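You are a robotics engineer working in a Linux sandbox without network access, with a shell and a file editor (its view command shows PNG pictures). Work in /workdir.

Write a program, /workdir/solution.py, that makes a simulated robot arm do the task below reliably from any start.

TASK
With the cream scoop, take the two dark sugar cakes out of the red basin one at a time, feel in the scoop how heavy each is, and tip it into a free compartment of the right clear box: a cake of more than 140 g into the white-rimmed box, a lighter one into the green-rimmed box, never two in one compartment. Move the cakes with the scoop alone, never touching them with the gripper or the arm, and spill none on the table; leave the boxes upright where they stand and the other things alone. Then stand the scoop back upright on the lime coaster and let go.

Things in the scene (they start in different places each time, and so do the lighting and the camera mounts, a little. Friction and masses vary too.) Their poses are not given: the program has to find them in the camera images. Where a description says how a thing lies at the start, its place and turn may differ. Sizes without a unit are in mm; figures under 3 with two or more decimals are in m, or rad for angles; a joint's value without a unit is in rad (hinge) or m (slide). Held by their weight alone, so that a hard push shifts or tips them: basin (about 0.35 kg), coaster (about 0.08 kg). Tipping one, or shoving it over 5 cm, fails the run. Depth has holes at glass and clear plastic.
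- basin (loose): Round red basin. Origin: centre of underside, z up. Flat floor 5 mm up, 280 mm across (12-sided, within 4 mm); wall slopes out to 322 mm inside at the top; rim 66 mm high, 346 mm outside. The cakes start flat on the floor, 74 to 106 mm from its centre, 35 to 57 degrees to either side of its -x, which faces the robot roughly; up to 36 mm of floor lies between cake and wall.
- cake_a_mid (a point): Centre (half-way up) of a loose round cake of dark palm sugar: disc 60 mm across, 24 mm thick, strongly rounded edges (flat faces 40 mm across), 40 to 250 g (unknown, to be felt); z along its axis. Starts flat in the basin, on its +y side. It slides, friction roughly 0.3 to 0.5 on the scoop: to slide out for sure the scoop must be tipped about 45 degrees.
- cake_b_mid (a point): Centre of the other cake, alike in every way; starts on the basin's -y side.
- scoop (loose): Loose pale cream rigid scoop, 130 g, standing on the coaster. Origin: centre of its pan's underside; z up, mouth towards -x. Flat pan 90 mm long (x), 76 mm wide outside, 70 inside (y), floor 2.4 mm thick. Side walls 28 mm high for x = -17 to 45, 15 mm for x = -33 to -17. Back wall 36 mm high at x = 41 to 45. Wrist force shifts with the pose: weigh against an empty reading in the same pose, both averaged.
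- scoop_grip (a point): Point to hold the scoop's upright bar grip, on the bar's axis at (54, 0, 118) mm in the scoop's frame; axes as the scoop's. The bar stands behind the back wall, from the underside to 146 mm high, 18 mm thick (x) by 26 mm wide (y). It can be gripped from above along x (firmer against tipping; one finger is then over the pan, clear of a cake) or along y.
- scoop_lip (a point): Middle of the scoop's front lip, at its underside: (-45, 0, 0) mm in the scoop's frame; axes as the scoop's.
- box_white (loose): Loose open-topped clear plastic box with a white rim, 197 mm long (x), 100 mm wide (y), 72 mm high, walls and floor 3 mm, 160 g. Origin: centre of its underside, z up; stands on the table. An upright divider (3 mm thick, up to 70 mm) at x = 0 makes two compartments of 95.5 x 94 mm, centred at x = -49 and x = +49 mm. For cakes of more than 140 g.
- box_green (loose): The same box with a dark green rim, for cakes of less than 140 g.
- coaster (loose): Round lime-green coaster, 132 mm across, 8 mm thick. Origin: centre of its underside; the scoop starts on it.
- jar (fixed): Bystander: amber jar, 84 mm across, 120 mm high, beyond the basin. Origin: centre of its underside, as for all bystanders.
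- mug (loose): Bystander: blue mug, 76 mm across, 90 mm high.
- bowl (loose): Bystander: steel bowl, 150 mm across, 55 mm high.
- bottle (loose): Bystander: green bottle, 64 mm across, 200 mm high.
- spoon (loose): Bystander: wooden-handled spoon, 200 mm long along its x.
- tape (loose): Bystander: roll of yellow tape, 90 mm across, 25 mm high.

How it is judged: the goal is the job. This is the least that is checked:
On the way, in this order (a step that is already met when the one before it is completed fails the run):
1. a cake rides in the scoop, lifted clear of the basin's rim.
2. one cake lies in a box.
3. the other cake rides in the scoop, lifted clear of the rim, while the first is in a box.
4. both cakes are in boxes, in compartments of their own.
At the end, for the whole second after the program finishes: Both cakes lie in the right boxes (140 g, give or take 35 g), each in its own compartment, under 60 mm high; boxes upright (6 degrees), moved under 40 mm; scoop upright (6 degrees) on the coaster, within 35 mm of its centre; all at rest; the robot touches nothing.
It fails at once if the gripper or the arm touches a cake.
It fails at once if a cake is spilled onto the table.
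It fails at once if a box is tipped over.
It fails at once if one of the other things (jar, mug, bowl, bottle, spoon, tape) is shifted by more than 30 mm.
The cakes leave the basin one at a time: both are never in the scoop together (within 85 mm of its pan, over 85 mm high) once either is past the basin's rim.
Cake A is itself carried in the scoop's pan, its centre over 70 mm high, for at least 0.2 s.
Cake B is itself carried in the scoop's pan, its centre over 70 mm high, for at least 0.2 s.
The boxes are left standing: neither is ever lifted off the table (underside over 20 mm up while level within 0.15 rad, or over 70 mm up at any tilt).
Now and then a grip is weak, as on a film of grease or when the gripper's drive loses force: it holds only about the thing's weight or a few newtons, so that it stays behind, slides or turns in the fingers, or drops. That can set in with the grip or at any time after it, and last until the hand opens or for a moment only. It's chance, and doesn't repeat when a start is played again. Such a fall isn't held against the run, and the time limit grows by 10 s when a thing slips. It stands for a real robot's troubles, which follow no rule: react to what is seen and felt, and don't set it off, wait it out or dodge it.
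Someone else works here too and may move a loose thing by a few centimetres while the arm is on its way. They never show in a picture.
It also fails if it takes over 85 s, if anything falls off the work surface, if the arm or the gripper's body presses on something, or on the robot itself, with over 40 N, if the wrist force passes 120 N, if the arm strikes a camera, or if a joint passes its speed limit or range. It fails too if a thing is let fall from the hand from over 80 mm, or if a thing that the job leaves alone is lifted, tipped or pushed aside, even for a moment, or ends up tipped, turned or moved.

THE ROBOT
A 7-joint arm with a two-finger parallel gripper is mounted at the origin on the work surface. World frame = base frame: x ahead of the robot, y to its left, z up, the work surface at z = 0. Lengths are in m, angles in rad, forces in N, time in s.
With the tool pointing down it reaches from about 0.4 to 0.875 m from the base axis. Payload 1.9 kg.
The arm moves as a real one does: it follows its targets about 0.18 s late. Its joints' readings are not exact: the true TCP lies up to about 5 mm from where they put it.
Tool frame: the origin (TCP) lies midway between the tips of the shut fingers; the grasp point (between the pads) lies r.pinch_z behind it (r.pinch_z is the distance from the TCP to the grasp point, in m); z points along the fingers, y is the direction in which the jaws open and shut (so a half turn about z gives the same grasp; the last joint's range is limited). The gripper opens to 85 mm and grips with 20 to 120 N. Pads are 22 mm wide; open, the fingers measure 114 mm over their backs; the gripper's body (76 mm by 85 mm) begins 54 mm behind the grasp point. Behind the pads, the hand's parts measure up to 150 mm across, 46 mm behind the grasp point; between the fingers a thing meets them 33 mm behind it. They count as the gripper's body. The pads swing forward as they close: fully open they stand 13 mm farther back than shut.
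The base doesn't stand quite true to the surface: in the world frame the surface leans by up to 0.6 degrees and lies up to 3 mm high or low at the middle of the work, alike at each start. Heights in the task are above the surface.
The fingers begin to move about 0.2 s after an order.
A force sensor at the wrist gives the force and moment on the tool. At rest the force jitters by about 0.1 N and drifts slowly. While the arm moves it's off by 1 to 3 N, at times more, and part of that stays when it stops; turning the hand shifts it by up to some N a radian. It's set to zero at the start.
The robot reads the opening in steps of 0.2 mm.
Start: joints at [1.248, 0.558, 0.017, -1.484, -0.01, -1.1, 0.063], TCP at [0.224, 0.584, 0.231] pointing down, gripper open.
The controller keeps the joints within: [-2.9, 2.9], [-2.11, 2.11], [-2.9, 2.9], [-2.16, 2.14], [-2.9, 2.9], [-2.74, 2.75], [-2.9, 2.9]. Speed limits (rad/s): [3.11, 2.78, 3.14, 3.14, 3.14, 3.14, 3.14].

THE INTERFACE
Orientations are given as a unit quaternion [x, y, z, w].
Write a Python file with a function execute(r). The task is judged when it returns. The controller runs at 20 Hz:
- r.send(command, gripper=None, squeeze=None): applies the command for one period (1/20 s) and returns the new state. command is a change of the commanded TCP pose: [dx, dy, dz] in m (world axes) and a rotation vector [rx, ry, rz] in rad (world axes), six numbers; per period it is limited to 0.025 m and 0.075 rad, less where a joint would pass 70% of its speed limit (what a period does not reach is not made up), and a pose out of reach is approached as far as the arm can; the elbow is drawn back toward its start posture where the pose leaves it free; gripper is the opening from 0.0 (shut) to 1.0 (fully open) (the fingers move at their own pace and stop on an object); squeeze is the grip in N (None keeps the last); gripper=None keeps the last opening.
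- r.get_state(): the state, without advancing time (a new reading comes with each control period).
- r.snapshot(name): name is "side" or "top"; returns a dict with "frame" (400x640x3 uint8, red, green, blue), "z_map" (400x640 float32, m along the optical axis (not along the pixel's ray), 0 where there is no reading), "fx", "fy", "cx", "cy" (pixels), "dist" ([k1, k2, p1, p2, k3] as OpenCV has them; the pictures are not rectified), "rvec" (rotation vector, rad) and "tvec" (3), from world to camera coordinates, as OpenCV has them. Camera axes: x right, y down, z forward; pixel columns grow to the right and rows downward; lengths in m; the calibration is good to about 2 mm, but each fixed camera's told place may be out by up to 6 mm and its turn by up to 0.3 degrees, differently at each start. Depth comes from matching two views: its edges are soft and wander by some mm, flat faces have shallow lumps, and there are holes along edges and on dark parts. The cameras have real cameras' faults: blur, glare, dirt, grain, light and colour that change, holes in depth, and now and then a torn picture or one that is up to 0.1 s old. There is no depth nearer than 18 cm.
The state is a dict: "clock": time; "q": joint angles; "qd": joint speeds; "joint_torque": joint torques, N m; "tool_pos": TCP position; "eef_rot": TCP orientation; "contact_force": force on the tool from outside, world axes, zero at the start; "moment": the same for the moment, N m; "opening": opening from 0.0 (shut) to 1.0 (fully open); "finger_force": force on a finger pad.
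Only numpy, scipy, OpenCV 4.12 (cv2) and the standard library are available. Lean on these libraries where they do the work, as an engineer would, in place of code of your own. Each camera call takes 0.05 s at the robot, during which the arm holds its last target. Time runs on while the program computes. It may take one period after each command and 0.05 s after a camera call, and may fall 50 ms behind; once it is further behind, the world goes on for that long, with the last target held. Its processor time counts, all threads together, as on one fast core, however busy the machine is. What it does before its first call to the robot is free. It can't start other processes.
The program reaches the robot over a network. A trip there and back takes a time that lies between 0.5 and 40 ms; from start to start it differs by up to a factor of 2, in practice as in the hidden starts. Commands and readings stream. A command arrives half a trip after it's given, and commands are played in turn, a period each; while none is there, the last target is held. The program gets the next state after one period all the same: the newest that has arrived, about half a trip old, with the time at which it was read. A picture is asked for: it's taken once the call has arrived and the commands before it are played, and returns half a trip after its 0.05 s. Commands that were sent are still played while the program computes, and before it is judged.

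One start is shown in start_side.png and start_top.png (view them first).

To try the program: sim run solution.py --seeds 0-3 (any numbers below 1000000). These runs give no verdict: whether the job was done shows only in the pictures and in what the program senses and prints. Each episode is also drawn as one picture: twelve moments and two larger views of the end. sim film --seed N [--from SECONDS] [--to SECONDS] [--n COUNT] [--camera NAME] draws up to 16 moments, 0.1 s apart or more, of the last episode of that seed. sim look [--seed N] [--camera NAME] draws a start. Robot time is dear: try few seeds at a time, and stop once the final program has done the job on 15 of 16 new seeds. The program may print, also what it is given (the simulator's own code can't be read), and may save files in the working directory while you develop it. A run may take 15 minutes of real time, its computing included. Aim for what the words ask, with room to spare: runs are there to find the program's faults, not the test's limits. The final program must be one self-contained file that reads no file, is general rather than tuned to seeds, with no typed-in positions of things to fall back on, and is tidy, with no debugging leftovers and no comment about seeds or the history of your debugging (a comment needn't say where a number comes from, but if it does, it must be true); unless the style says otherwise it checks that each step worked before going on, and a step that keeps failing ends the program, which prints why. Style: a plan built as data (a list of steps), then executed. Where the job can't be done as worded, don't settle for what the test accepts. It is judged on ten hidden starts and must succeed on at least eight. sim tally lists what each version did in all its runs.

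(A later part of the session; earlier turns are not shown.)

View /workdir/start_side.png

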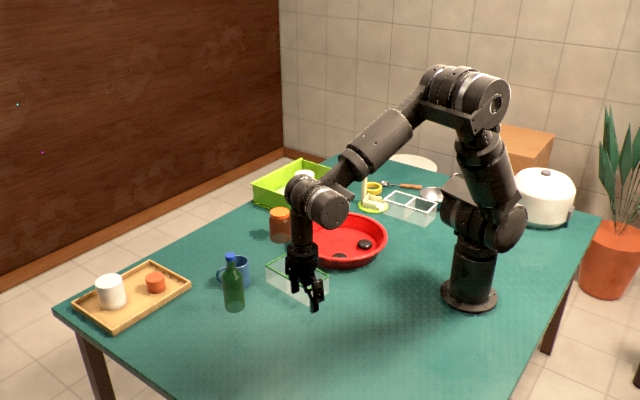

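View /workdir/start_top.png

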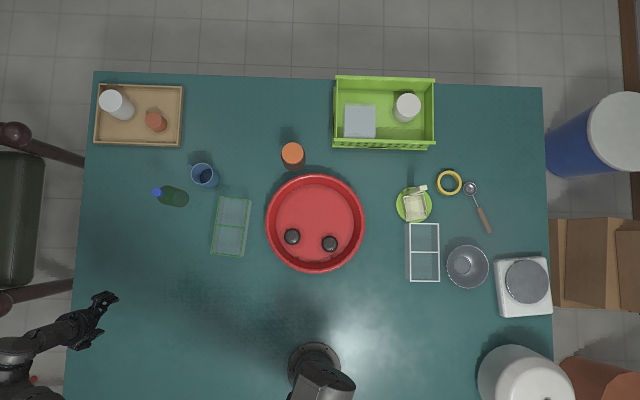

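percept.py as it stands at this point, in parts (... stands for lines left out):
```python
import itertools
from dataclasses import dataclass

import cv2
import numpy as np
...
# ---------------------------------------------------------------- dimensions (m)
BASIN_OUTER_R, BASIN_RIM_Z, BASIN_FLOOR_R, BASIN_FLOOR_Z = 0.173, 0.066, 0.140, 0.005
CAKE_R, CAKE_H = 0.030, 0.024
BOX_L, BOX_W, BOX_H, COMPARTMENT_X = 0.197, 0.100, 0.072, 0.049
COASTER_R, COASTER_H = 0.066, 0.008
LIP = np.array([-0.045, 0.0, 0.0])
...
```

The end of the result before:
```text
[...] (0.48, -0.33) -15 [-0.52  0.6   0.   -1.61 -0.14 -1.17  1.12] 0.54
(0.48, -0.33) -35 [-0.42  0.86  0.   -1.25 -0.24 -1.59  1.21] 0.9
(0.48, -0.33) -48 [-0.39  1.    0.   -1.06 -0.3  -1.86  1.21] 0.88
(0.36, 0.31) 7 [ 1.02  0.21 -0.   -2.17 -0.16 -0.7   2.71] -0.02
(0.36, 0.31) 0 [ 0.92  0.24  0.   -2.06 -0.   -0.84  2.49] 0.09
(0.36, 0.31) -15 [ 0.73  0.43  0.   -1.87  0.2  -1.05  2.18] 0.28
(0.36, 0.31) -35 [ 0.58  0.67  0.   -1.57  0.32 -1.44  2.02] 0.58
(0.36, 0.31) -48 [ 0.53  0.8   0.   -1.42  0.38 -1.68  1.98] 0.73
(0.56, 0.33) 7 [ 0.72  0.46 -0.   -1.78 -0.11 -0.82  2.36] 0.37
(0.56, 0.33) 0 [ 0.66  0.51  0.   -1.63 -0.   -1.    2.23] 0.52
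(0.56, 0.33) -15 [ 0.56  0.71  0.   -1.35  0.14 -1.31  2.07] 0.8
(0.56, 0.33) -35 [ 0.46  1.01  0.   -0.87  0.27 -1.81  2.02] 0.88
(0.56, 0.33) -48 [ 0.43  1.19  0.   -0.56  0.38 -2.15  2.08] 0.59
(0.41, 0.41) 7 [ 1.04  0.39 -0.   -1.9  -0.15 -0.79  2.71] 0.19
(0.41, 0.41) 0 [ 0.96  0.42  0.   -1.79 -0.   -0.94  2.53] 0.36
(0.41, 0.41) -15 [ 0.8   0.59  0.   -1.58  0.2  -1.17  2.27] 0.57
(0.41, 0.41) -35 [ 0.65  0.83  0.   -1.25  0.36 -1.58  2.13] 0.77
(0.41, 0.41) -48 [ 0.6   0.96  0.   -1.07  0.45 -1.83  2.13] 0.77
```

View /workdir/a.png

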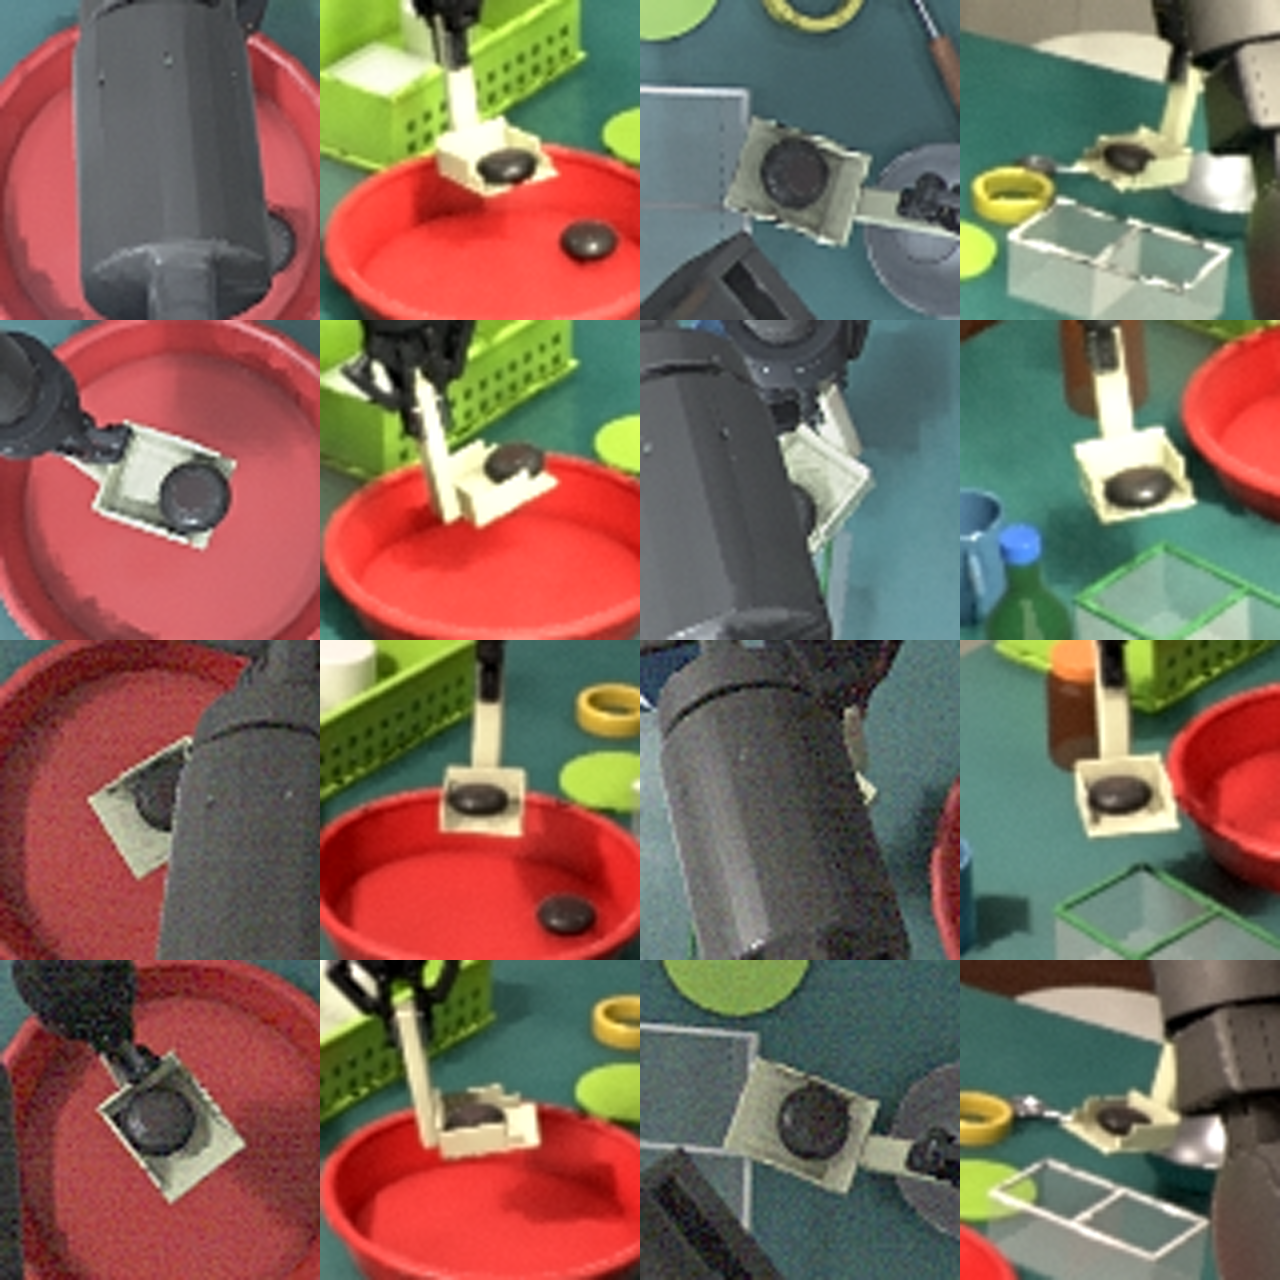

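```bash
cd /workdir; python3 - <<'E'
s=open('ctrl.py').read()
def rep(a,b):
    global s
    assert s.count(a)==1,a
    s=s.replace(a,b)
rep("        self.holding = False\n\n    def tool","        self.must = None                      # what the fingers have to report at every period\n\n    def tool")
rep('''        if self.holding and not self.grips_bar():
            raise GripLost("the fingers no longer press on the bar's faces")

    def grips_bar(self):
        return abs(self.state["opening"] - BAR_OPENING) < 0.045 and self.state["finger_force"] > 0.3 * SQUEEZE
''','''        if self.must and not self.must():
            raise GripLost("the grip has gone weak" if self.has_bar() else "the scoop has left the fingers")

    def has_bar(self):
        return self.state["opening"] > BAR_OPENING / 2

    def grips_firmly(self):
        return abs(self.state["opening"] - BAR_OPENING) < 0.045 and self.state["finger_force"] > 0.3 * SQUEEZE
''')
rep('''        self.holding = self.grips_bar()

    def open(self):
        self.holding = False
        self.wait(0.7, gripper=1.0)
''','''        self.must = self.grips_firmly

    def open(self):
        self.must = None
        self.wait(0.65, gripper=1.0)
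''')
rep("turn_speed=1.2, until","turn_speed=1.35, until")
rep("/ 1.5)\n","/ 1.8)\n")
s=s[:s.index("# ---------------------------------------------------------------- the job")]+'''# ---------------------------------------------------------------- the job
HEAVY_KG, GRAVITY = 0.140, 9.81
CARRY_Z = 0.120                               # of the lip: the whole scoop clears the boxes and the basin
CARRY_PITCH = np.radians(11)                  # mouth up
SEAT_PITCH = np.radians(29)                   # steep enough for a cake to slide to the back wall
DIG_PITCH = np.radians(-8)                    # mouth down, so that only the lip meets the floor
SEATED_LEVER, FRONT_LEVER = 0.091, 0.125      # wrist sensor to cake, horizontally, at CARRY_PITCH
MIN_CONTRAST = 0.2


def distance(A, B):
    return np.linalg.norm(A[:2, 3] - B[:2, 3])


@dataclass
class Run:
    """The lip's straight way across the basin's floor."""
    start: np.ndarray
    yaw: float
    length: float

    def at(self, s, z, pitch):
        return pose(self.start - s * heading(self.yaw) + (0, 0, z), self.yaw, pitch)


def plan_run(basin, cake, others):
    """A way through the cake to the wall: square to it, as far as the wrist and the other cake allow."""
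    centre, offset = basin[:3, 3], (cake - basin)[:3, 3] * (1, 1, 0)
    options = []
    for yaw in bearing(centre) - np.pi / 2 + np.radians(np.arange(-156, 157, 2)):
        forward, left = -heading(yaw), heading(yaw - np.pi / 2)
        aside = offset @ left
        if offset @ forward < 0 or abs(aside) > 0.06:
            continue
        half_chord = np.sqrt((BASIN_FLOOR_R - 0.0005) ** 2 - (abs(aside) + SCOOP_HALF_W) ** 2)
        first = max(SCOOP_L + 0.01 - half_chord, min(offset @ forward - 0.1, -0.012))
        run = Run(centre + aside * left + first * forward, yaw, half_chord - first)
        gaps = [np.hypot(*np.maximum(0, (abs(q @ left) - SCOOP_HALF_W, -SCOOP_L - q @ forward))) - CAKE_R
                for q in (other[:3, 3] - run.start for other in others)]
        crowding = max(0, 0.008 - min(gaps, default=1))
        options.append((abs(wrap(yaw - bearing(-offset))) + 60 * crowding, run))
    if not options:
        raise StepFailed("the scoop cannot get behind the cake")
    return min(options, key=lambda o: o[0])[1]


def pour_pose(compartment, degrees, ahead):
    """The lip so far ahead of the compartment's centre, and as deep as the rim behind it allows."""
    tilt = np.radians(degrees)
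    z = BOX_H + 0.004 / np.cos(tilt) - (ahead + COMPARTMENT_L / 2) * np.tan(tilt)
    return compartment @ pose((-ahead, 0, z), pitch=-tilt)


class Job:
    def __init__(self, robot):
        self.robot = robot
        self.frames = {}                      # camera -> the table frame in its idea of the world
        self.floor_z = BASIN_FLOOR_Z          # where the lip is expected to meet the basin's floor
        self.loaded = False                   # whether a cake may be in the pan
        self.filled = []                      # (box colour, compartment's side)
        self.sidestep = 0.0                   # away from a rim that the lip has met

    # ---- seeing
    def look(self, camera, shots=1):
        pictures = [self.robot.snapshot(camera) for _ in range(shots)]
        if camera not in self.frames:
            self.frames[camera] = fit_table(View(pictures[-1:], np.eye(4)))
        return View(pictures, self.frames[camera])

    def both(self):
        return [self.look("top"), self.look("side")]

    def follow(self, model, T, views, turn=0.0, least=0.12):
        """A thing's pose now: the old one, unless it shows clearly better somewhere near."""
        found, stay = fit(views, model, T, 0.06, turn), fit(views, model, T, 0.0)
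        print(f"DBG   follow {model(views[0], T).colour} d={distance(found.T, T)*1e3:.1f} dyaw={np.degrees(wrap(yaw_of(found.T)-yaw_of(T))):.1f} c={found.contrast:.2f} seen={found.seen:.2f} stay={stay.contrast:.2f}/{stay.seen:.2f}")
        return found.T if found.score > max(least, 1.15 * stay.score + 0.02) else T

    def see_basin(self, top):
        basin = self.follow(basin_model, self.basin, [top])
        self.cakes = [pose((basin - self.basin)[:3, 3]) @ cake for cake in self.cakes]
        self.basin = basin

    def see_cake(self, top):
        """Updates the basin and the next cake; True if that cake lies where it was thought to."""
        before = self.cakes[0]
        self.see_basin(top)
        cake = self.follow(cake_model, self.cakes[0], [top], least=0.3)
        if distance(cake, self.basin) < BASIN_FLOOR_R - 0.02 and all(distance(cake, c) > 0.04 for c in self.cakes[1:]):
            self.cakes[0] = cake
        return distance(before, self.cakes[0]) < 0.008

    def has_slid(self, views):
        """Whether the scoop has slid or swung between the pads; if so, the hold is put right."""
        S = self.arm.scoop()
        slips = np.array(list(itertools.product(np.arange(-0.008, 0.009, 0.004), np.arange(-0.045, 0.011, 0.003),
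                                                np.radians(np.arange(-24, 25, 2)))))
        poses = np.tile(np.eye(4), (len(slips), 1, 1))
        poses[:, :3, :3] = Rot.from_rotvec(np.outer(slips[:, 2], (1, 0, 0))).as_matrix()
        poses[:, 1:3, 3] = slips[:, :2]
        poses = S @ pose(GRIP_POINT) @ poses @ pose(-GRIP_POINT)
        score = sum(match(v, scoop_outline(v, S), poses)[0] for v in views)
        firm = (abs(slips[:, 1]) < 0.0065) & (abs(slips[:, 2]) < np.radians(4.5))
        best = np.argmax(score)
        print(f"DBG   hold dy={slips[best,0]*1e3:.0f} dz={slips[best,1]*1e3:.0f} roll={np.degrees(slips[best,2]):.0f} score={score[best]:.2f} firm={score[firm].max():.2f}")
        if score[best] < max(0.35, 1.2 * score[firm].max()):
            return False
        self.arm.hold = self.arm.hold @ np.linalg.inv(self.arm.lip()) @ poses[best] @ AT_LIP
        return True

    def look_holding(self):
        views = self.both()
        if self.has_slid(views):
            raise GripLost("the scoop has slid in the fingers")
        return views

    # ---- taking the scoop
    def survey(self):
        """Finds everything from above, and brings the side camera into line with that."""
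        top, side = self.look("top", 3), self.look("side", 3)
        basin, coaster, boxes = find_basin(top), find_coaster(top), find_boxes(top)
        cakes = find_cakes(top, basin.T)
        scoop = find_standing_scoop([top], coaster.T[:3, 3] + (0, 0, COASTER_H), 0.036)
        things = {"basin": basin, "coaster": coaster, "scoop": scoop, **{f"{c} box": b for c, b in boxes.items()}}
        print("DBG", {k: (np.round(f.T[:2, 3], 3).tolist(), round(np.degrees(yaw_of(f.T))), round(float(f.contrast), 2)) for k, f in {**things, **dict(enumerate(cakes))}.items()})
        unseen = [name for name, f in things.items() if f.contrast < MIN_CONTRAST] + ["cakes"] * (len(cakes) < 2)
        if unseen:
            raise StepFailed(f"cannot make out the {', '.join(unseen)}")
        self.basin, self.coaster, self.scoop = basin.T, coaster.T, scoop.T
        self.boxes = {colour: box.T for colour, box in boxes.items()}
        self.cakes = sorted((cake.T for cake in cakes), key=lambda T: -T[1, 3])
        marks = [(3, scoop_outline(side, scoop.T), scoop.T)] + [(1, box_rim(c), T) for c, T in self.boxes.items()]
        shifts = planar_grid(np.eye(4), 0.024, 0.001, 0, 1)
        score = sum(weight * match(side, outline, shifts @ T)[0] for weight, outline, T in marks)
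        self.frames["side"] = self.frames["side"] @ shifts[np.argmax(score)]
        self.arm = Arm(self.robot, self.frames["top"])

    def scoop_stays(self):
        before = self.scoop
        now = self.follow(scoop_outline, before, self.both(), 0.32)
        if distance(before, now) > 0.006 or abs(wrap(yaw_of(now) - yaw_of(before))) > 0.15:
            self.scoop = now
        return self.scoop is before

    def grasp(self):
        arm = self.arm
        arm.hold = arm.ideal_hold
        for _ in range(4):
            goal = self.scoop @ AT_LIP
            above = self.scoop @ up(0.075) @ AT_LIP
            if np.linalg.norm((arm.lip() - goal)[:3, 3]) > 0.02:
                arm.reach(above, speed=0.5)
                if not self.scoop_stays():
                    continue
            if arm.lower(goal, 0.12, 8.0):
                arm.move(above)
                raise StepFailed("the hand met something on its way down to the grip")
            if self.scoop_stays():
                break
            arm.move(above)
        else:
            raise StepFailed("the scoop does not stay in one place")
        arm.close()
        arm.hold = arm.hold @ up(goal[2, 3] - arm.lip()[2, 3])
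        arm.move(pose(goal[:3, 3] + (0, 0, 0.03), yaw_of(goal), CARRY_PITCH / 2), speed=0.1)
        arm.move(pose((*goal[:2, 3], CARRY_Z), yaw_of(goal), CARRY_PITCH if self.loaded else 0), speed=0.25)

    def calibrate(self):
        """Turns the scoop in sight of the top camera, to tell that camera's error from the bar's place in the pads."""
        arm = self.arm
        arm.reach(pose((*self.scoop[:2, 3], CARRY_Z), bearing(self.scoop[:3, 3]) - np.radians(75)) @ AT_LIP)
        views, expected = self.look_holding(), arm.scoop()
        top, side = (fit([v], scoop_outline, expected, 0.02, 0.04) for v in views)
        if top.score < 0.1:
            raise StepFailed("the scoop does not show in the hand")
        across = self.scoop[:2, 1]            # along here the pads took the bar where the camera put it
        A = np.vstack([np.c_[np.eye(2), expected[:2, 1]], np.r_[across, 1], 0.15 * np.eye(3)])
        *error, offset = np.linalg.lstsq(A, np.r_[(top.T - expected)[:2, 3], np.zeros(4)], rcond=None)[0]
        print(f"DBG   cal err={np.round(np.array(error)*1e3,1)} off={offset*1e3:.1f} top={top.contrast:.2f}/{top.seen:.2f} side={side.contrast:.2f}/{side.seen:.2f} {np.round((side.T-top.T)[:2,3]*1e3,1)}")
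        arm.table = arm.table @ pose((-error[0], -error[1], 0))
        arm.hold = arm.hold @ pose((0, offset, 0))
        if side.score > 2 * MIN_CONTRAST:
            self.frames["side"] = self.frames["side"] @ pose((side.T - top.T)[:3, 3])
        self.see_cake(views[0])

    # ---- one cake
    def aim(self):
        """Stands over the basin, lined up on the next cake, and takes the empty reading there."""
        for _ in range(4):
            self.run = plan_run(self.basin, self.cakes[0], self.cakes[1:])
            self.weighing_pose = self.run.at(0.05, CARRY_Z, CARRY_PITCH)
            self.arm.reach(self.weighing_pose)
            self.empty = self.arm.wait(0.6)
            if self.see_cake(self.look_holding()[0]):
                self.run = plan_run(self.basin, self.cakes[0], self.cakes[1:])
                return
        raise StepFailed("the cake does not stay in one place")

    def dig(self):
        """Lands the lip on the floor while moving (the joints stick when still), and slides it under the cake."""
        arm, run = self.arm, self.run

        def withdraw(s, why):
            arm.move(run.at(max(0, s - 0.02), 0.04, 0), speed=0.1)
            arm.move(self.weighing_pose)
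            raise StepFailed(why)

        s, z, landed, blocked = 0.0, self.floor_z + 0.006, False, 0
        arm.move(run.at(0, CARRY_Z - 0.05, DIG_PITCH), speed=0.25)
        free = arm.wrench()
        if arm.move(run.at(0, z, DIG_PITCH), speed=0.12, until=lambda: arm.wrench()[2] - free[2] > 5):
            withdraw(0, "the scoop met something above the basin's floor")
        arm.wait(0.2)
        if not self.see_cake(self.look("top")):
            withdraw(0, "the cake has been moved")
        free, self.loaded = arm.wait(0.15), True
        while s < run.length and blocked < 4:
            load = arm.wrench() - free
            if landed:
                z += 1e-5 * (load[2] - 4.5)
            elif load[2] > 1.5 and s > 0.008:
                landed, self.floor_z = True, arm.lip()[2, 3]
                z = self.floor_z - 0.0003
            else:
                z -= 0.010 * PERIOD
            blocked = blocked + 1 if -load[3:] @ heading(run.yaw + np.pi / 2) > 0.45 else 0
            s = min(run.length, s + (0.06 if landed else 0.04) * PERIOD)
            arm.step(run.at(s, z, DIG_PITCH))
            print(f"TRC {s*1e3:.0f} {z*1e3:.1f} {arm.lip()[2,3]*1e3:.2f} F {-load[:3]@heading(run.yaw):.1f} {load[2]:.1f} M {load[3:]@heading(run.yaw):.2f} {-load[3:]@heading(run.yaw+np.pi/2):.2f}")
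            if load[2] > 30 or (not landed and s > 0.085):
                self.loaded = False
                withdraw(s, "the lip does not slide along the floor")
        print(f"DBG   floor {self.floor_z*1e3:.1f} blocked {blocked}")
        arm.wait(0.15)
        arm.move(run.at(s + 0.003, z + 0.027, CARRY_PITCH), speed=0.06, turn_speed=0.6)

    def weigh(self):
        """Slides the cake to the back wall, where its lever is known, and reads both force and moment."""
        arm, run = self.arm, self.run
        arm.move(run.at(run.length - 0.025, max(0.085, arm.lip()[2, 3]), SEAT_PITCH), speed=0.15, turn_speed=0.7)
        arm.wait(0.3)
        arm.reach(self.weighing_pose, speed=0.2, turn_speed=0.7)
        self.see_basin(self.look_holding()[0])
        change = arm.wait(0.6) - self.empty
        by_force = -change[2] / GRAVITY
        by_moment = -change[3:] @ heading(yaw_of(self.weighing_pose) + np.pi / 2) / (GRAVITY * SEATED_LEVER)
        print(f"DBG   weigh force {by_force*1e3:.0f} g moment {by_moment*1e3:.0f} g")
        if by_moment < 0.02:
            self.loaded = False
            raise StepFailed("the scoop came up empty")
        if abs(by_moment - by_force) < 0.035:
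            self.mass = 0.75 * by_moment + 0.25 * by_force
        else:
            self.mass = np.clip(by_force, by_moment * SEATED_LEVER / FRONT_LEVER, by_moment)
        colour = "white" if self.mass > HEAVY_KG else "green"
        self.slot = next((colour, side) for side in (1, -1) if (colour, side) not in self.filled)

    def compartment(self):
        """The chosen compartment's frame, with the mouth away from the base, so that the arm unfolds as it tips."""
        colour, side = self.slot
        box = self.boxes[colour]
        yaw = wrap(2 * yaw_of(box)) / 2
        return pose(box[:3, 3] + side * COMPARTMENT_X * heading(yaw), yaw + np.pi)

    def carry(self):
        """Brings the lip over the compartment, and notes how far off it shows there."""
        arm, colour = self.arm, self.slot[0]
        for _ in range(4):
            arm.reach(self.compartment() @ pose((-0.04, 0, CARRY_Z - 0.01), pitch=np.radians(4)), speed=0.3)
            views, before = self.look_holding(), self.boxes[colour]
            self.boxes[colour] = self.follow(box_model(colour), before, views, 0.24)
            if distance(before, self.boxes[colour]) < 0.008:
                break
        else:
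            raise StepFailed("the box does not stay in one place")
        seen = fit(views, scoop_outline, arm.scoop(), 0.005)
        self.aim_error = (seen.T - arm.scoop())[:3, 3] * (seen.score > MIN_CONTRAST)
        print("DBG   aim error", np.round(self.aim_error * 1e3, 1), [(np.round((f.T - arm.scoop())[:2, 3] * 1e3, 1), round(float(f.score), 2)) for f in (fit([v], scoop_outline, arm.scoop(), 0.01) for v in views)],
              [(np.round((f.T - self.boxes[colour])[:2, 3] * 1e3, 1), round(float(f.score), 2)) for f in (fit([v], box_model(colour), self.boxes[colour], 0.01) for v in views)], np.round(arm.state['q'], 2))

    def pour(self):
        """Tips the lip down into the compartment and draws it back from under the cake, which lies down flat."""
        arm = self.arm
        frame = pose(-self.aim_error) @ self.compartment() @ pose((0, self.sidestep, 0))
        hover, free = arm.lip(commanded=True), arm.wait(0.1)
        arm.move(frame @ pose((-0.028, 0, BOX_H + 0.012), pitch=np.radians(-3)), speed=0.08, turn_speed=0.4)
        if arm.move(pour_pose(frame, 11, 0.028), speed=0.03, until=lambda: arm.wrench()[2] - free[2] > 5):
            self.sidestep -= 0.006 * np.sign((arm.wrench() - free)[3:] @ frame[:3, 0])
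            arm.move(hover, speed=0.15)
            raise StepFailed("the lip met the box's rim")
        arm.must = arm.has_bar                # a cake that has begun to slide cannot be taken back
        times, tilts, aheads = (0, 0.9, 1.7, 2.4), (11, 23, 35, 47), (0.028, 0.024, 0.010, -0.014)
        lift = 0.0
        for t in np.arange(PERIOD, times[-1] + 0.35, PERIOD):
            lift += 5e-5 * max(0, arm.wrench()[2] - free[2] - 6)
            arm.step(up(lift) @ pour_pose(frame, np.interp(t, times, tilts), np.interp(t, times, aheads)))
        print(f"DBG   lift {lift*1e3:.1f}")
        arm.move(frame @ pose((0, 0, CARRY_Z - 0.01), pitch=np.radians(-10)), speed=0.15, turn_speed=0.9)
        self.loaded, self.sidestep, arm.must = False, 0.0, arm.grips_firmly

    def confirm(self):
        """Steps aside, towards the basin, to see the cake lying in its compartment."""
        frame, colour = self.compartment(), self.slot[0]
        aside = frame[:3, 3] + (0.04, -0.13 * np.sign(frame[1, 3]), CARRY_Z)
        self.arm.reach(pose(aside, yaw_of(frame) + 0.3))
        top = self.look("top")
        self.boxes[colour] = self.follow(box_model(colour), self.boxes[colour], [top], 0.16)
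        cake = fit([top], cake_model, self.compartment() @ up(0.003 + CAKE_H / 2), 0.02)
        print(f"DBG   cake in box {cake.contrast:.2f}/{cake.seen:.2f} at {np.round(apply(np.linalg.inv(self.compartment()), cake.T[:3, 3]) * 1e3)}")
        if cake.score < 0.1:
            self.loaded = True
            raise StepFailed("no cake shows in the compartment")
        print(f"a cake of {self.mass * 1e3:.0f} g lies in the {colour}-rimmed box")
        self.filled.append(self.slot)
        self.cakes.pop(0)
        self.see_basin(top)

    # ---- letting go
    def stand(self, place):
        """Lowers the scoop until it stands at the place, and opens the hand."""
        arm, goal = self.arm, place @ AT_LIP
        free = arm.wait(0.1)[2]
        early = arm.lip()[2, 3] > goal[2, 3] + 0.01 and arm.move(
            up(0.01) @ goal, speed=0.15, until=lambda: arm.wrench()[2] - free > 5)
        if not early:
            arm.wait(0.15)
            arm.lower(up(-0.008) @ goal, 0.015, 2.0)
        arm.target = arm.tool()
        arm.open()
        self.scoop = place

    def put_back(self):
        arm = self.arm
        arm.must = arm.has_bar                # it is on its way down in any case
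        yaw = bearing(self.coaster[:3, 3]) - np.radians(75)
        place = lambda: pose(self.coaster[:3, 3] + (0, 0, COASTER_H), yaw) @ pose((-0.005, 0, 0))
        for _ in range(4):
            arm.reach(up(CARRY_Z - COASTER_H) @ place() @ AT_LIP)
            views, before = self.both(), self.coaster
            self.has_slid(views)
            self.coaster = self.follow(coaster_model, before, views[:1])
            if distance(before, self.coaster) < 0.008:
                break
        self.stand(place())

    def inspect(self):
        """Clears the grip and checks that the scoop stands on the coaster."""
        self.arm.move(up(0.1) @ self.arm.lip(commanded=True), speed=0.25)
        self.arm.wait(0.3)
        views = self.both()
        self.coaster = self.follow(coaster_model, self.coaster, views[:1])
        scoop = fit(views, scoop_outline, self.scoop, 0.04, 0.24)
        print(f"DBG   final {scoop.contrast:.2f}/{scoop.seen:.2f} off {distance(scoop.T, self.coaster)*1e3:.0f}")
        if scoop.contrast < 0.35 or distance(scoop.T, self.coaster) > 0.022:
            raise GripLost("the scoop does not stand in the middle of the coaster")
        print("the scoop stands on the coaster")

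    def release(self):
        """After a slip: stands the scoop down if the hand still has it, or else looks for it."""
        arm = self.arm
        arm.must = None
        arm.wait(0.2)
        if arm.has_bar() and arm.state["opening"] < 0.7:
            arm.must = arm.has_bar
            self.has_slid(self.both())
            now = arm.scoop()
            if now[2, 3] < 0.05 and distance(now, self.scoop) < 0.02:
                self.stand(self.scoop)
            elif self.loaded or distance(now, self.basin) < BASIN_FLOOR_R and now[2, 3] < 0.09:
                if distance(now, self.basin) > BASIN_FLOOR_R:
                    arm.move(pose(arm.lip()[:3, 3] * (1, 1, 0) + (0, 0, CARRY_Z), yaw_of(now), CARRY_PITCH), speed=0.2)
                    arm.move(self.weighing_pose, speed=0.3)
                arm.move(self.run.at(0.025, 0.035, CARRY_PITCH / 2), speed=0.15)
                self.stand(self.run.at(0.025, BASIN_FLOOR_Z, 0) @ np.linalg.inv(AT_LIP))
            else:
                self.put_back()
            return
        last = arm.scoop()
        arm.open()
        arm.hold = arm.ideal_hold
        arm.move(pose((*arm.lip()[:2, 3], 0.16), yaw_of(last)), speed=0.25)
        turn = np.radians(40) if last[1, 3] < 0.1 else np.radians(-50)
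        arm.reach(pose((0, 0, 0), turn) @ arm.lip(commanded=True), speed=0.5)
        views = [self.look("top", 2), self.look("side")]
        self.see_basin(views[0])
        z = BASIN_FLOOR_Z if distance(last, self.basin) < BASIN_OUTER_R else COASTER_H * (distance(last, self.coaster) < 0.06)
        scoop = find_standing_scoop(views, (*last[:2, 3], z), 0.09)
        print(f"DBG   found {scoop.contrast:.2f}/{scoop.seen:.2f} {np.round(scoop.T[:3, 3], 3)} {np.degrees(yaw_of(scoop.T)):.0f}")
        if scoop.contrast < 0.45:
            raise StepFailed("the scoop does not show standing upright")
        self.scoop = scoop.T


# ---------------------------------------------------------------- the plan
@dataclass
class Step:
    action: str                               # a method of Job
    retry: int = 0                            # the step to go on with if it fails, counted from this one
    resume: int = 0                           # the same, once the scoop has been gripped anew


ONE_CAKE = [Step("aim"), Step("dig", retry=-1, resume=1), Step("weigh", retry=-2), Step("carry", resume=-1),
            Step("pour", retry=-1, resume=1), Step("confirm", retry=-3)]
PLAN = [Step("survey"), Step("grasp", resume=1), Step("calibrate"), *ONE_CAKE, *ONE_CAKE,
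        Step("put_back"), Step("inspect", resume=-1)]
REGRIP = [Step("release"), Step("grasp")]
MAX_FAILURES = 4


def execute(r):
    job, at, detour, failures = Job(r), 0, [], Counter()
    while at < len(PLAN):
        step = detour[0] if detour else PLAN[at]
        print(f"DBG {r.get_state()['clock']:.1f} {step.action}")
        try:
            getattr(job, step.action)()
        except (StepFailed, GripLost) as trouble:
            print(f"{step.action}: {trouble}")
            failures[step.action, len(job.filled)] += 1
            if failures[step.action, len(job.filled)] == MAX_FAILURES:
                print(f"giving up, because '{step.action}' keeps failing")
                return
            if not detour:
                at += step.resume if isinstance(trouble, GripLost) else step.retry
            if isinstance(trouble, GripLost):
                detour = REGRIP
        else:
            at, detour = at + (not detour), detour[1:]
'''
open('ctrl.py','w').write(s)
s=open('percept.py').read()
rep("import itertools\n","import itertools\nfrom collections import Counter\n")
rep("BOX_L, BOX_W, BOX_H, COMPARTMENT_X = 0.197, 0.100, 0.072, 0.049","BOX_L, BOX_W, BOX_H = 0.197, 0.100, 0.072\nCOMPARTMENT_X, COMPARTMENT_L = 0.049, 0.0955")
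rep("LIP = np","SCOOP_L, SCOOP_HALF_W = 0.108, 0.038\nLIP = np")
open('percept.py','w').write(s)
E
cat percept.py ctrl.py wrap.py > dev.py; sim run dev.py --seeds 3-5; sim tally | tail -2
```

```text
seed 3: ran (60.07 s, 1.69 s of it while the program computed)
  peaks (forces smoothed over 0.04 s; joint_speed as a share of its limit): {'wrist_N': 21.53, 'joint_speed': 0.6}
  printed:
    0.0 survey
    {'basin': ([0.577, 0.007], 0, 0.78), 'coaster': ([0.583, -0.291], 0, 0.56), 'scoop': ([0.571, -0.286], 5, 0.69), 'green box': ([0.469, 0.387], -2, 0.66), 'white box': ([0.42, -0.334], 2, 0.76), 0: ([0.532, 0.093], 0, 0.86), 1: ([0.488, -0.043], 0, 0.85)}
    0.7 grasp
      follow cream d=2.9 dyaw=0.8 c=0.55 seen=0.56 stay=0.55/0.53
      follow cream d=1.8 dyaw=-5.5 c=0.55 seen=0.50 stay=0.54/0.50
    7.5 calibrate
      hold dy=4 dz=3 roll=0 score=0.64 firm=0.64
      cal err=[ 1.9 -4. ] off=4.2 top=0.66/0.41 side=0.42/1.00 [ 2.5 -4.5]
      follow red d=0.0 dyaw=0.0 c=0.77 seen=0.92 stay=0.77/0.92
      follow dark d=0.0 dyaw=0.0 c=0.86 seen=1.00 stay=0.86/1.00
    9.8 aim
      hold dy=4 dz=-3 roll=-2 score=1.09 firm=1.09
      follow red d=1.6 dyaw=0.0 c=0.73 seen=0.56 stay=0.75/0.54
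      follow dark d=0.0 dyaw=0.0 c=0.84 seen=1.00 stay=0.84/1.00
    12.0 dig
      follow red d=0.0 dyaw=0.0 c=0.75 seen=0.81 stay=0.75/0.81
      follow dark d=72.9 dyaw=0.0 c=0.31 seen=0.85 stay=0.00/0.00
      floor 6.3 blocked 0
    17.4 weigh
      hold dy=0 dz=-3 roll=0 score=1.09 firm=1.09
      follow red d=2.9 dyaw=0.0 c=0.76 seen=0.48 stay=0.70/0.48
      weigh force 155 g moment 183 g
    20.3 carry
      hold dy=-4 dz=-3 roll=2 score=0.83 firm=0.83
      follow white d=3.6 dyaw=0.0 c=0.23 seen=0.85 stay=0.11/0.85
      aim error [-3.  1.  0.] [(array([-5. , -1.5]), 0.5), (array([-3.,  5.]), 0.53)] [(array([ 1.5, -1.5]), 0.26), (array([-1.,  4.]), 0.22)] [-0.36  0.48 -0.4  -1.78  0.31 -0.87  0.62]
    22.8 pour
      lift 0.0
    28.5 confirm
      follow white d=8.1 dyaw=0.5 c=0.67 seen=0.35 stay=-0.29/0.34
      cake in box 0.59/0.67 at [-19.   4.  15.]
    a cake of 176 g lies in the white-rimmed box
      follow red d=2.9 dyaw=0.0 c=0.77 seen=1.00 stay=0.70/1.00
    29.5 aim
      hold dy=4 dz=-9 roll=-8 score=1.08 firm=1.06
      follow red d=3.6 dyaw=0.0 c=0.80 seen=0.52 stay=0.71/0.54
      follow dark d=3.2 dyaw=0.0 c=0.80 seen=1.00 stay=0.75/1.00
    33.4 dig
      follow red d=4.6 dyaw=0.0 c=0.76 seen=0.62 stay=0.74/0.58
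      follow dark d=2.8 dyaw=0.0 c=0.86 seen=1.00 stay=0.82/1.00
      floor 5.6 blocked 0
    39.0 weigh
      hold dy=4 dz=-3 roll=0 score=1.30 firm=1.30
      follow red d=11.1 dyaw=0.0 c=0.74 seen=0.71 stay=0.24/0.62
      weigh force 74 g moment 78 g
    42.0 carry
      hold dy=8 dz=0 roll=-4 score=0.49 firm=0.49
      follow green d=0.5 dyaw=0.0 c=0.36 seen=0.98 stay=0.36/0.98
      aim error [-3.5 -1.   0. ] [(array([-4.,  0.]), 0.43), (array([ 3., 16.]), 0.4)] [(array([0., 0.]), 0.33), (array([-0.5,  0.5]), 0.38)] [ 1.16  0.7  -0.57 -1.52  0.37 -0.98  2.12]
    45.8 pour
      lift 0.0
    51.4 confirm
      follow green d=3.0 dyaw=0.0 c=0.59 seen=0.47 stay=0.29/0.47
      cake in box 0.84/1.00 at [-11.  -5.  15.]
    a cake of 77 g lies in the green-rimmed box
      follow red d=0.5 dyaw=0.0 c=0.77 seen=1.00 stay=0.76/1.00
    52.4 put_back
      hold dy=8 dz=0 roll=-4 score=0.64 firm=0.64
      follow lime d=6.6 dyaw=0.0 c=0.56 seen=1.00 stay=0.32/1.00
    57.5 inspect
      follow lime d=1.1 dyaw=0.0 c=0.68 seen=0.90 stay=0.67/0.88
      final 0.56/0.88 off 5
    the scoop stands on the coaster
    data/r21728078.pkl
seed 4: ran (60.8 s, 1.63 s of it while the program computed)
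  peaks (forces smoothed over 0.04 s; joint_speed as a share of its limit): {'wrist_N': 26.83, 'joint_speed': 0.67}
  printed:
    0.0 survey
    {'basin': ([0.521, 0.012], 0, 0.75), 'coaster': ([0.559, -0.275], 0, 0.46), 'scoop': ([0.544, -0.276], 9, 0.73), 'green box': ([0.389, -0.291], -2, 0.69), 'white box': ([0.415, 0.36], 3, 0.65), 0: ([0.457, -0.057], 0, 0.81), 1: ([0.443, 0.079], 0, 0.79)}
    0.7 grasp
      follow cream d=1.5 dyaw=-1.7 c=0.66 seen=0.55 stay=0.67/0.54
      follow cream d=4.3 dyaw=5.3 c=0.63 seen=0.50 stay=0.62/0.50
    7.4 calibrate
      hold dy=-4 dz=0 roll=-2 score=0.94 firm=0.94
      cal err=[-5.6  3.9] off=-4.8 top=0.73/0.42 side=0.68/1.00 [ 3.5 -4.5]
      follow red d=0.0 dyaw=0.0 c=0.75 seen=0.85 stay=0.75/0.85
      follow dark d=0.5 dyaw=0.0 c=0.78 seen=1.00 stay=0.78/1.00
    9.8 aim
      hold dy=8 dz=-3 roll=-8 score=0.64 firm=0.61
      follow red d=1.8 dyaw=0.0 c=0.73 seen=0.69 stay=0.72/0.69
      follow dark d=1.5 dyaw=0.0 c=0.75 seen=1.00 stay=0.71/1.00
    12.0 dig
      follow red d=1.0 dyaw=0.0 c=0.74 seen=0.71 stay=0.75/0.69
      follow dark d=89.5 dyaw=0.0 c=0.44 seen=0.27 stay=0.00/0.00
      floor 4.7 blocked 0
    17.6 weigh
      hold dy=8 dz=0 roll=-6 score=0.63 firm=0.60
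      follow red d=4.5 dyaw=0.0 c=0.73 seen=0.73 stay=0.69/0.71
      weigh force 165 g moment 187 g
    20.5 carry
      hold dy=8 dz=-45 roll=-6 score=0.56 firm=0.51
      follow white d=17.0 dyaw=0.5 c=0.02 seen=0.93 stay=-0.01/0.90
      aim error [ 0. -8.  0.] [(array([ 0.5, -8.5]), 0.32), (array([-1.5, -6.5]), 0.2)] [(array([1., 0.]), 0.11), (array([-6. ,  0.5]), 0.1)] [ 1.13  0.53 -0.45 -1.74  0.23 -0.87  2.11]
    23.2 pour
      lift 0.0
    28.9 confirm
      follow white d=9.1 dyaw=1.7 c=0.70 seen=0.42 stay=0.08/0.42
      cake in box 0.83/0.92 at [-7.  2. 15.]
    a cake of 182 g lies in the white-rimmed box
      follow red d=2.5 dyaw=0.0 c=0.74 seen=1.00 stay=0.69/1.00
    30.0 aim
      hold dy=8 dz=0 roll=-4 score=1.27 firm=1.27
      follow red d=3.6 dyaw=0.0 c=0.76 seen=0.65 stay=0.66/0.67
      follow dark d=2.5 dyaw=0.0 c=0.78 seen=1.00 stay=0.74/1.00
    34.2 dig
      follow red d=3.4 dyaw=0.0 c=0.76 seen=0.62 stay=0.64/0.65
      follow dark d=2.1 dyaw=0.0 c=0.78 seen=1.00 stay=0.74/1.00
      floor 3.8 blocked 0
    39.8 weigh
      hold dy=8 dz=0 roll=-4 score=1.21 firm=1.21
      follow red d=7.6 dyaw=0.0 c=0.75 seen=0.85 stay=0.47/0.83
      weigh force 30 g moment 53 g
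    42.8 carry
      hold dy=-8 dz=-3 roll=8 score=0.64 firm=0.57
      follow green d=7.3 dyaw=2.4 c=0.28 seen=0.81 stay=-0.12/0.82
      aim error [-3.  -7.5  0. ] [(array([ 0., 13.]), 0.29), (array([-1.5,  0.5]), 0.27)] [(array([ 1., -2.]), 0.26), (array([-0.5,  2.5]), 0.28)] [-0.19  0.52 -0.62 -1.81  0.46 -0.89  0.57]
    46.7 pour
      lift 0.0
    52.4 confirm
      follow green d=5.4 dyaw=1.7 c=0.66 seen=0.35 stay=0.39/0.32
      cake in box 0.81/0.54 at [-10. -15.  15.]
    a cake of 47 g lies in the green-rimmed box
      follow red d=1.4 dyaw=0.0 c=0.73 seen=0.92 stay=0.72/0.92
    53.5 put_back
      hold dy=0 dz=0 roll=0 score=1.16 firm=1.16
      follow lime d=3.6 dyaw=0.0 c=0.45 seen=1.00 stay=0.37/1.00
    58.2 inspect
      follow lime d=1.5 dyaw=0.0 c=0.68 seen=0.90 stay=0.68/0.88
      final 0.65/0.91 off 3
    the scoop stands on the coaster
    data/r21727416.pkl
seed 5: ran (60.51 s, 1.69 s of it while the program computed)
  peaks (forces smoothed over 0.04 s; joint_speed as a share of its limit): {'wrist_N': 31.98, 'joint_speed': 0.42}
  printed:
    0.0 survey
    {'basin': ([0.5, 0.07], 0, 0.7), 'coaster': ([0.602, -0.249], 0, 0.62), 'scoop': ([0.591, -0.251], 7, 0.8), 'green box': ([0.435, -0.283], -6, 0.71), 'white box': ([0.42, 0.378], 4, 0.56), 0: ([0.421, 0.024], 0, 0.87), 1: ([0.435, 0.141], 0, 0.67)}
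    0.7 grasp
      follow cream d=5.4 dyaw=0.0 c=0.76 seen=0.50 stay=0.72/0.50
      follow cream d=4.3 dyaw=0.8 c=0.77 seen=0.50 stay=0.74/0.50
    7.5 calibrate
      hold dy=0 dz=0 roll=-2 score=0.94 firm=0.94
      cal err=[-4.4  0.4] off=-1.0 top=0.77/0.33 side=0.72/1.00 [4. 0.]
      follow red d=1.1 dyaw=0.0 c=0.70 seen=0.75 stay=0.70/0.75
      follow dark d=0.7 dyaw=0.0 c=0.62 seen=1.00 stay=0.62/1.00
    9.7 aim
      hold dy=0 dz=0 roll=-2 score=0.88 firm=0.88
      follow red d=0.5 dyaw=0.0 c=0.70 seen=0.60 stay=0.70/0.58
      follow dark d=0.5 dyaw=0.0 c=0.72 seen=1.00 stay=0.72/1.00
    12.0 dig
      follow red d=0.7 dyaw=0.0 c=0.71 seen=0.75 stay=0.71/0.73
      follow dark d=61.9 dyaw=0.0 c=0.87 seen=0.29 stay=0.00/0.00
      floor 4.9 blocked 0
    17.5 weigh
      hold dy=0 dz=0 roll=-2 score=0.88 firm=0.88
      follow red d=0.5 dyaw=0.0 c=0.69 seen=0.62 stay=0.70/0.60
      weigh force 86 g moment 101 g
    20.5 carry
      hold dy=-4 dz=0 roll=2 score=1.23 firm=1.23
      follow green d=4.5 dyaw=1.3 c=0.30 seen=0.75 stay=0.10/0.75
      aim error [-1.   0.5  0. ] [(array([-2. , -0.5]), 0.51), (array([1., 1.]), 0.71)] [(array([2.5, 0. ]), 0.23), (array([-0.5,  0. ]), 0.24)] [-0.21  0.49 -0.48 -1.79  0.34 -0.86  0.84]
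    23.2 pour
      lift 0.0
    28.9 confirm
      follow green d=4.7 dyaw=-0.5 c=0.54 seen=0.52 stay=0.01/0.47
      cake in box 0.83/0.46 at [-8. 11. 15.]
    a cake of 97 g lies in the green-rimmed box
      follow red d=0.0 dyaw=0.0 c=0.68 seen=0.96 stay=0.68/0.96
    29.9 aim
      hold dy=8 dz=0 roll=-6 score=1.35 firm=1.33
      follow red d=1.6 dyaw=0.0 c=0.75 seen=0.58 stay=0.74/0.58
      follow dark d=0.0 dyaw=0.0 c=0.89 seen=1.00 stay=0.89/1.00
    33.9 dig
      follow red d=1.5 dyaw=0.0 c=0.74 seen=0.58 stay=0.73/0.58
      follow dark d=0.0 dyaw=0.0 c=0.88 seen=1.00 stay=0.88/1.00
      floor 4.2 blocked 0
    39.5 weigh
      hold dy=8 dz=0 roll=-6 score=1.32 firm=1.31
      follow red d=2.5 dyaw=0.0 c=0.74 seen=0.67 stay=0.69/0.67
      weigh force 99 g moment 105 g
    42.5 carry
      hold dy=-4 dz=0 roll=0 score=1.27 firm=1.27
      follow green d=2.1 dyaw=0.0 c=0.33 seen=0.96 stay=0.29/0.94
      aim error [1.5 3.  0. ] [(array([0.5, 2.5]), 0.6), (array([2. , 3.5]), 0.69)] [(array([0.5, 1.5]), 0.46), (array([-2.,  2.]), 0.22)] [-0.11  0.47 -0.74 -1.93  0.5  -0.85  0.55]
    46.2 pour
      lift 0.0
    51.9 confirm
      follow green d=2.2 dyaw=0.0 c=0.63 seen=0.89 stay=0.54/0.89
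      cake in box 0.84/1.00 at [-10.   0.  15.]
    a cake of 103 g lies in the green-rimmed box
      follow red d=3.4 dyaw=0.0 c=0.69 seen=1.00 stay=0.62/1.00
    53.0 put_back
      hold dy=-8 dz=0 roll=4 score=1.12 firm=1.12
      follow lime d=2.5 dyaw=0.0 c=0.44 seen=1.00 stay=0.43/1.00
    57.9 inspect
      follow lime d=2.5 dyaw=0.0 c=0.71 seen=0.79 stay=0.69/0.77
      final 0.69/0.81 off 5
    the scoop stands on the coaster
    data/r21727446.pkl
seed 3 drawn, picture: /workdir/pics/film_14_3.png
seed 4 drawn, picture: /workdir/pics/film_14_4.png
seed 5 drawn, picture: /workdir/pics/film_14_5.png
3 run
version 5, dev.py: 3 runs, on seeds 3-5; peak wrist force 32 N, highest fall 12 mm, largest shift of a thing to be left alone 11 mm
The program as it stands hasn't run.
```

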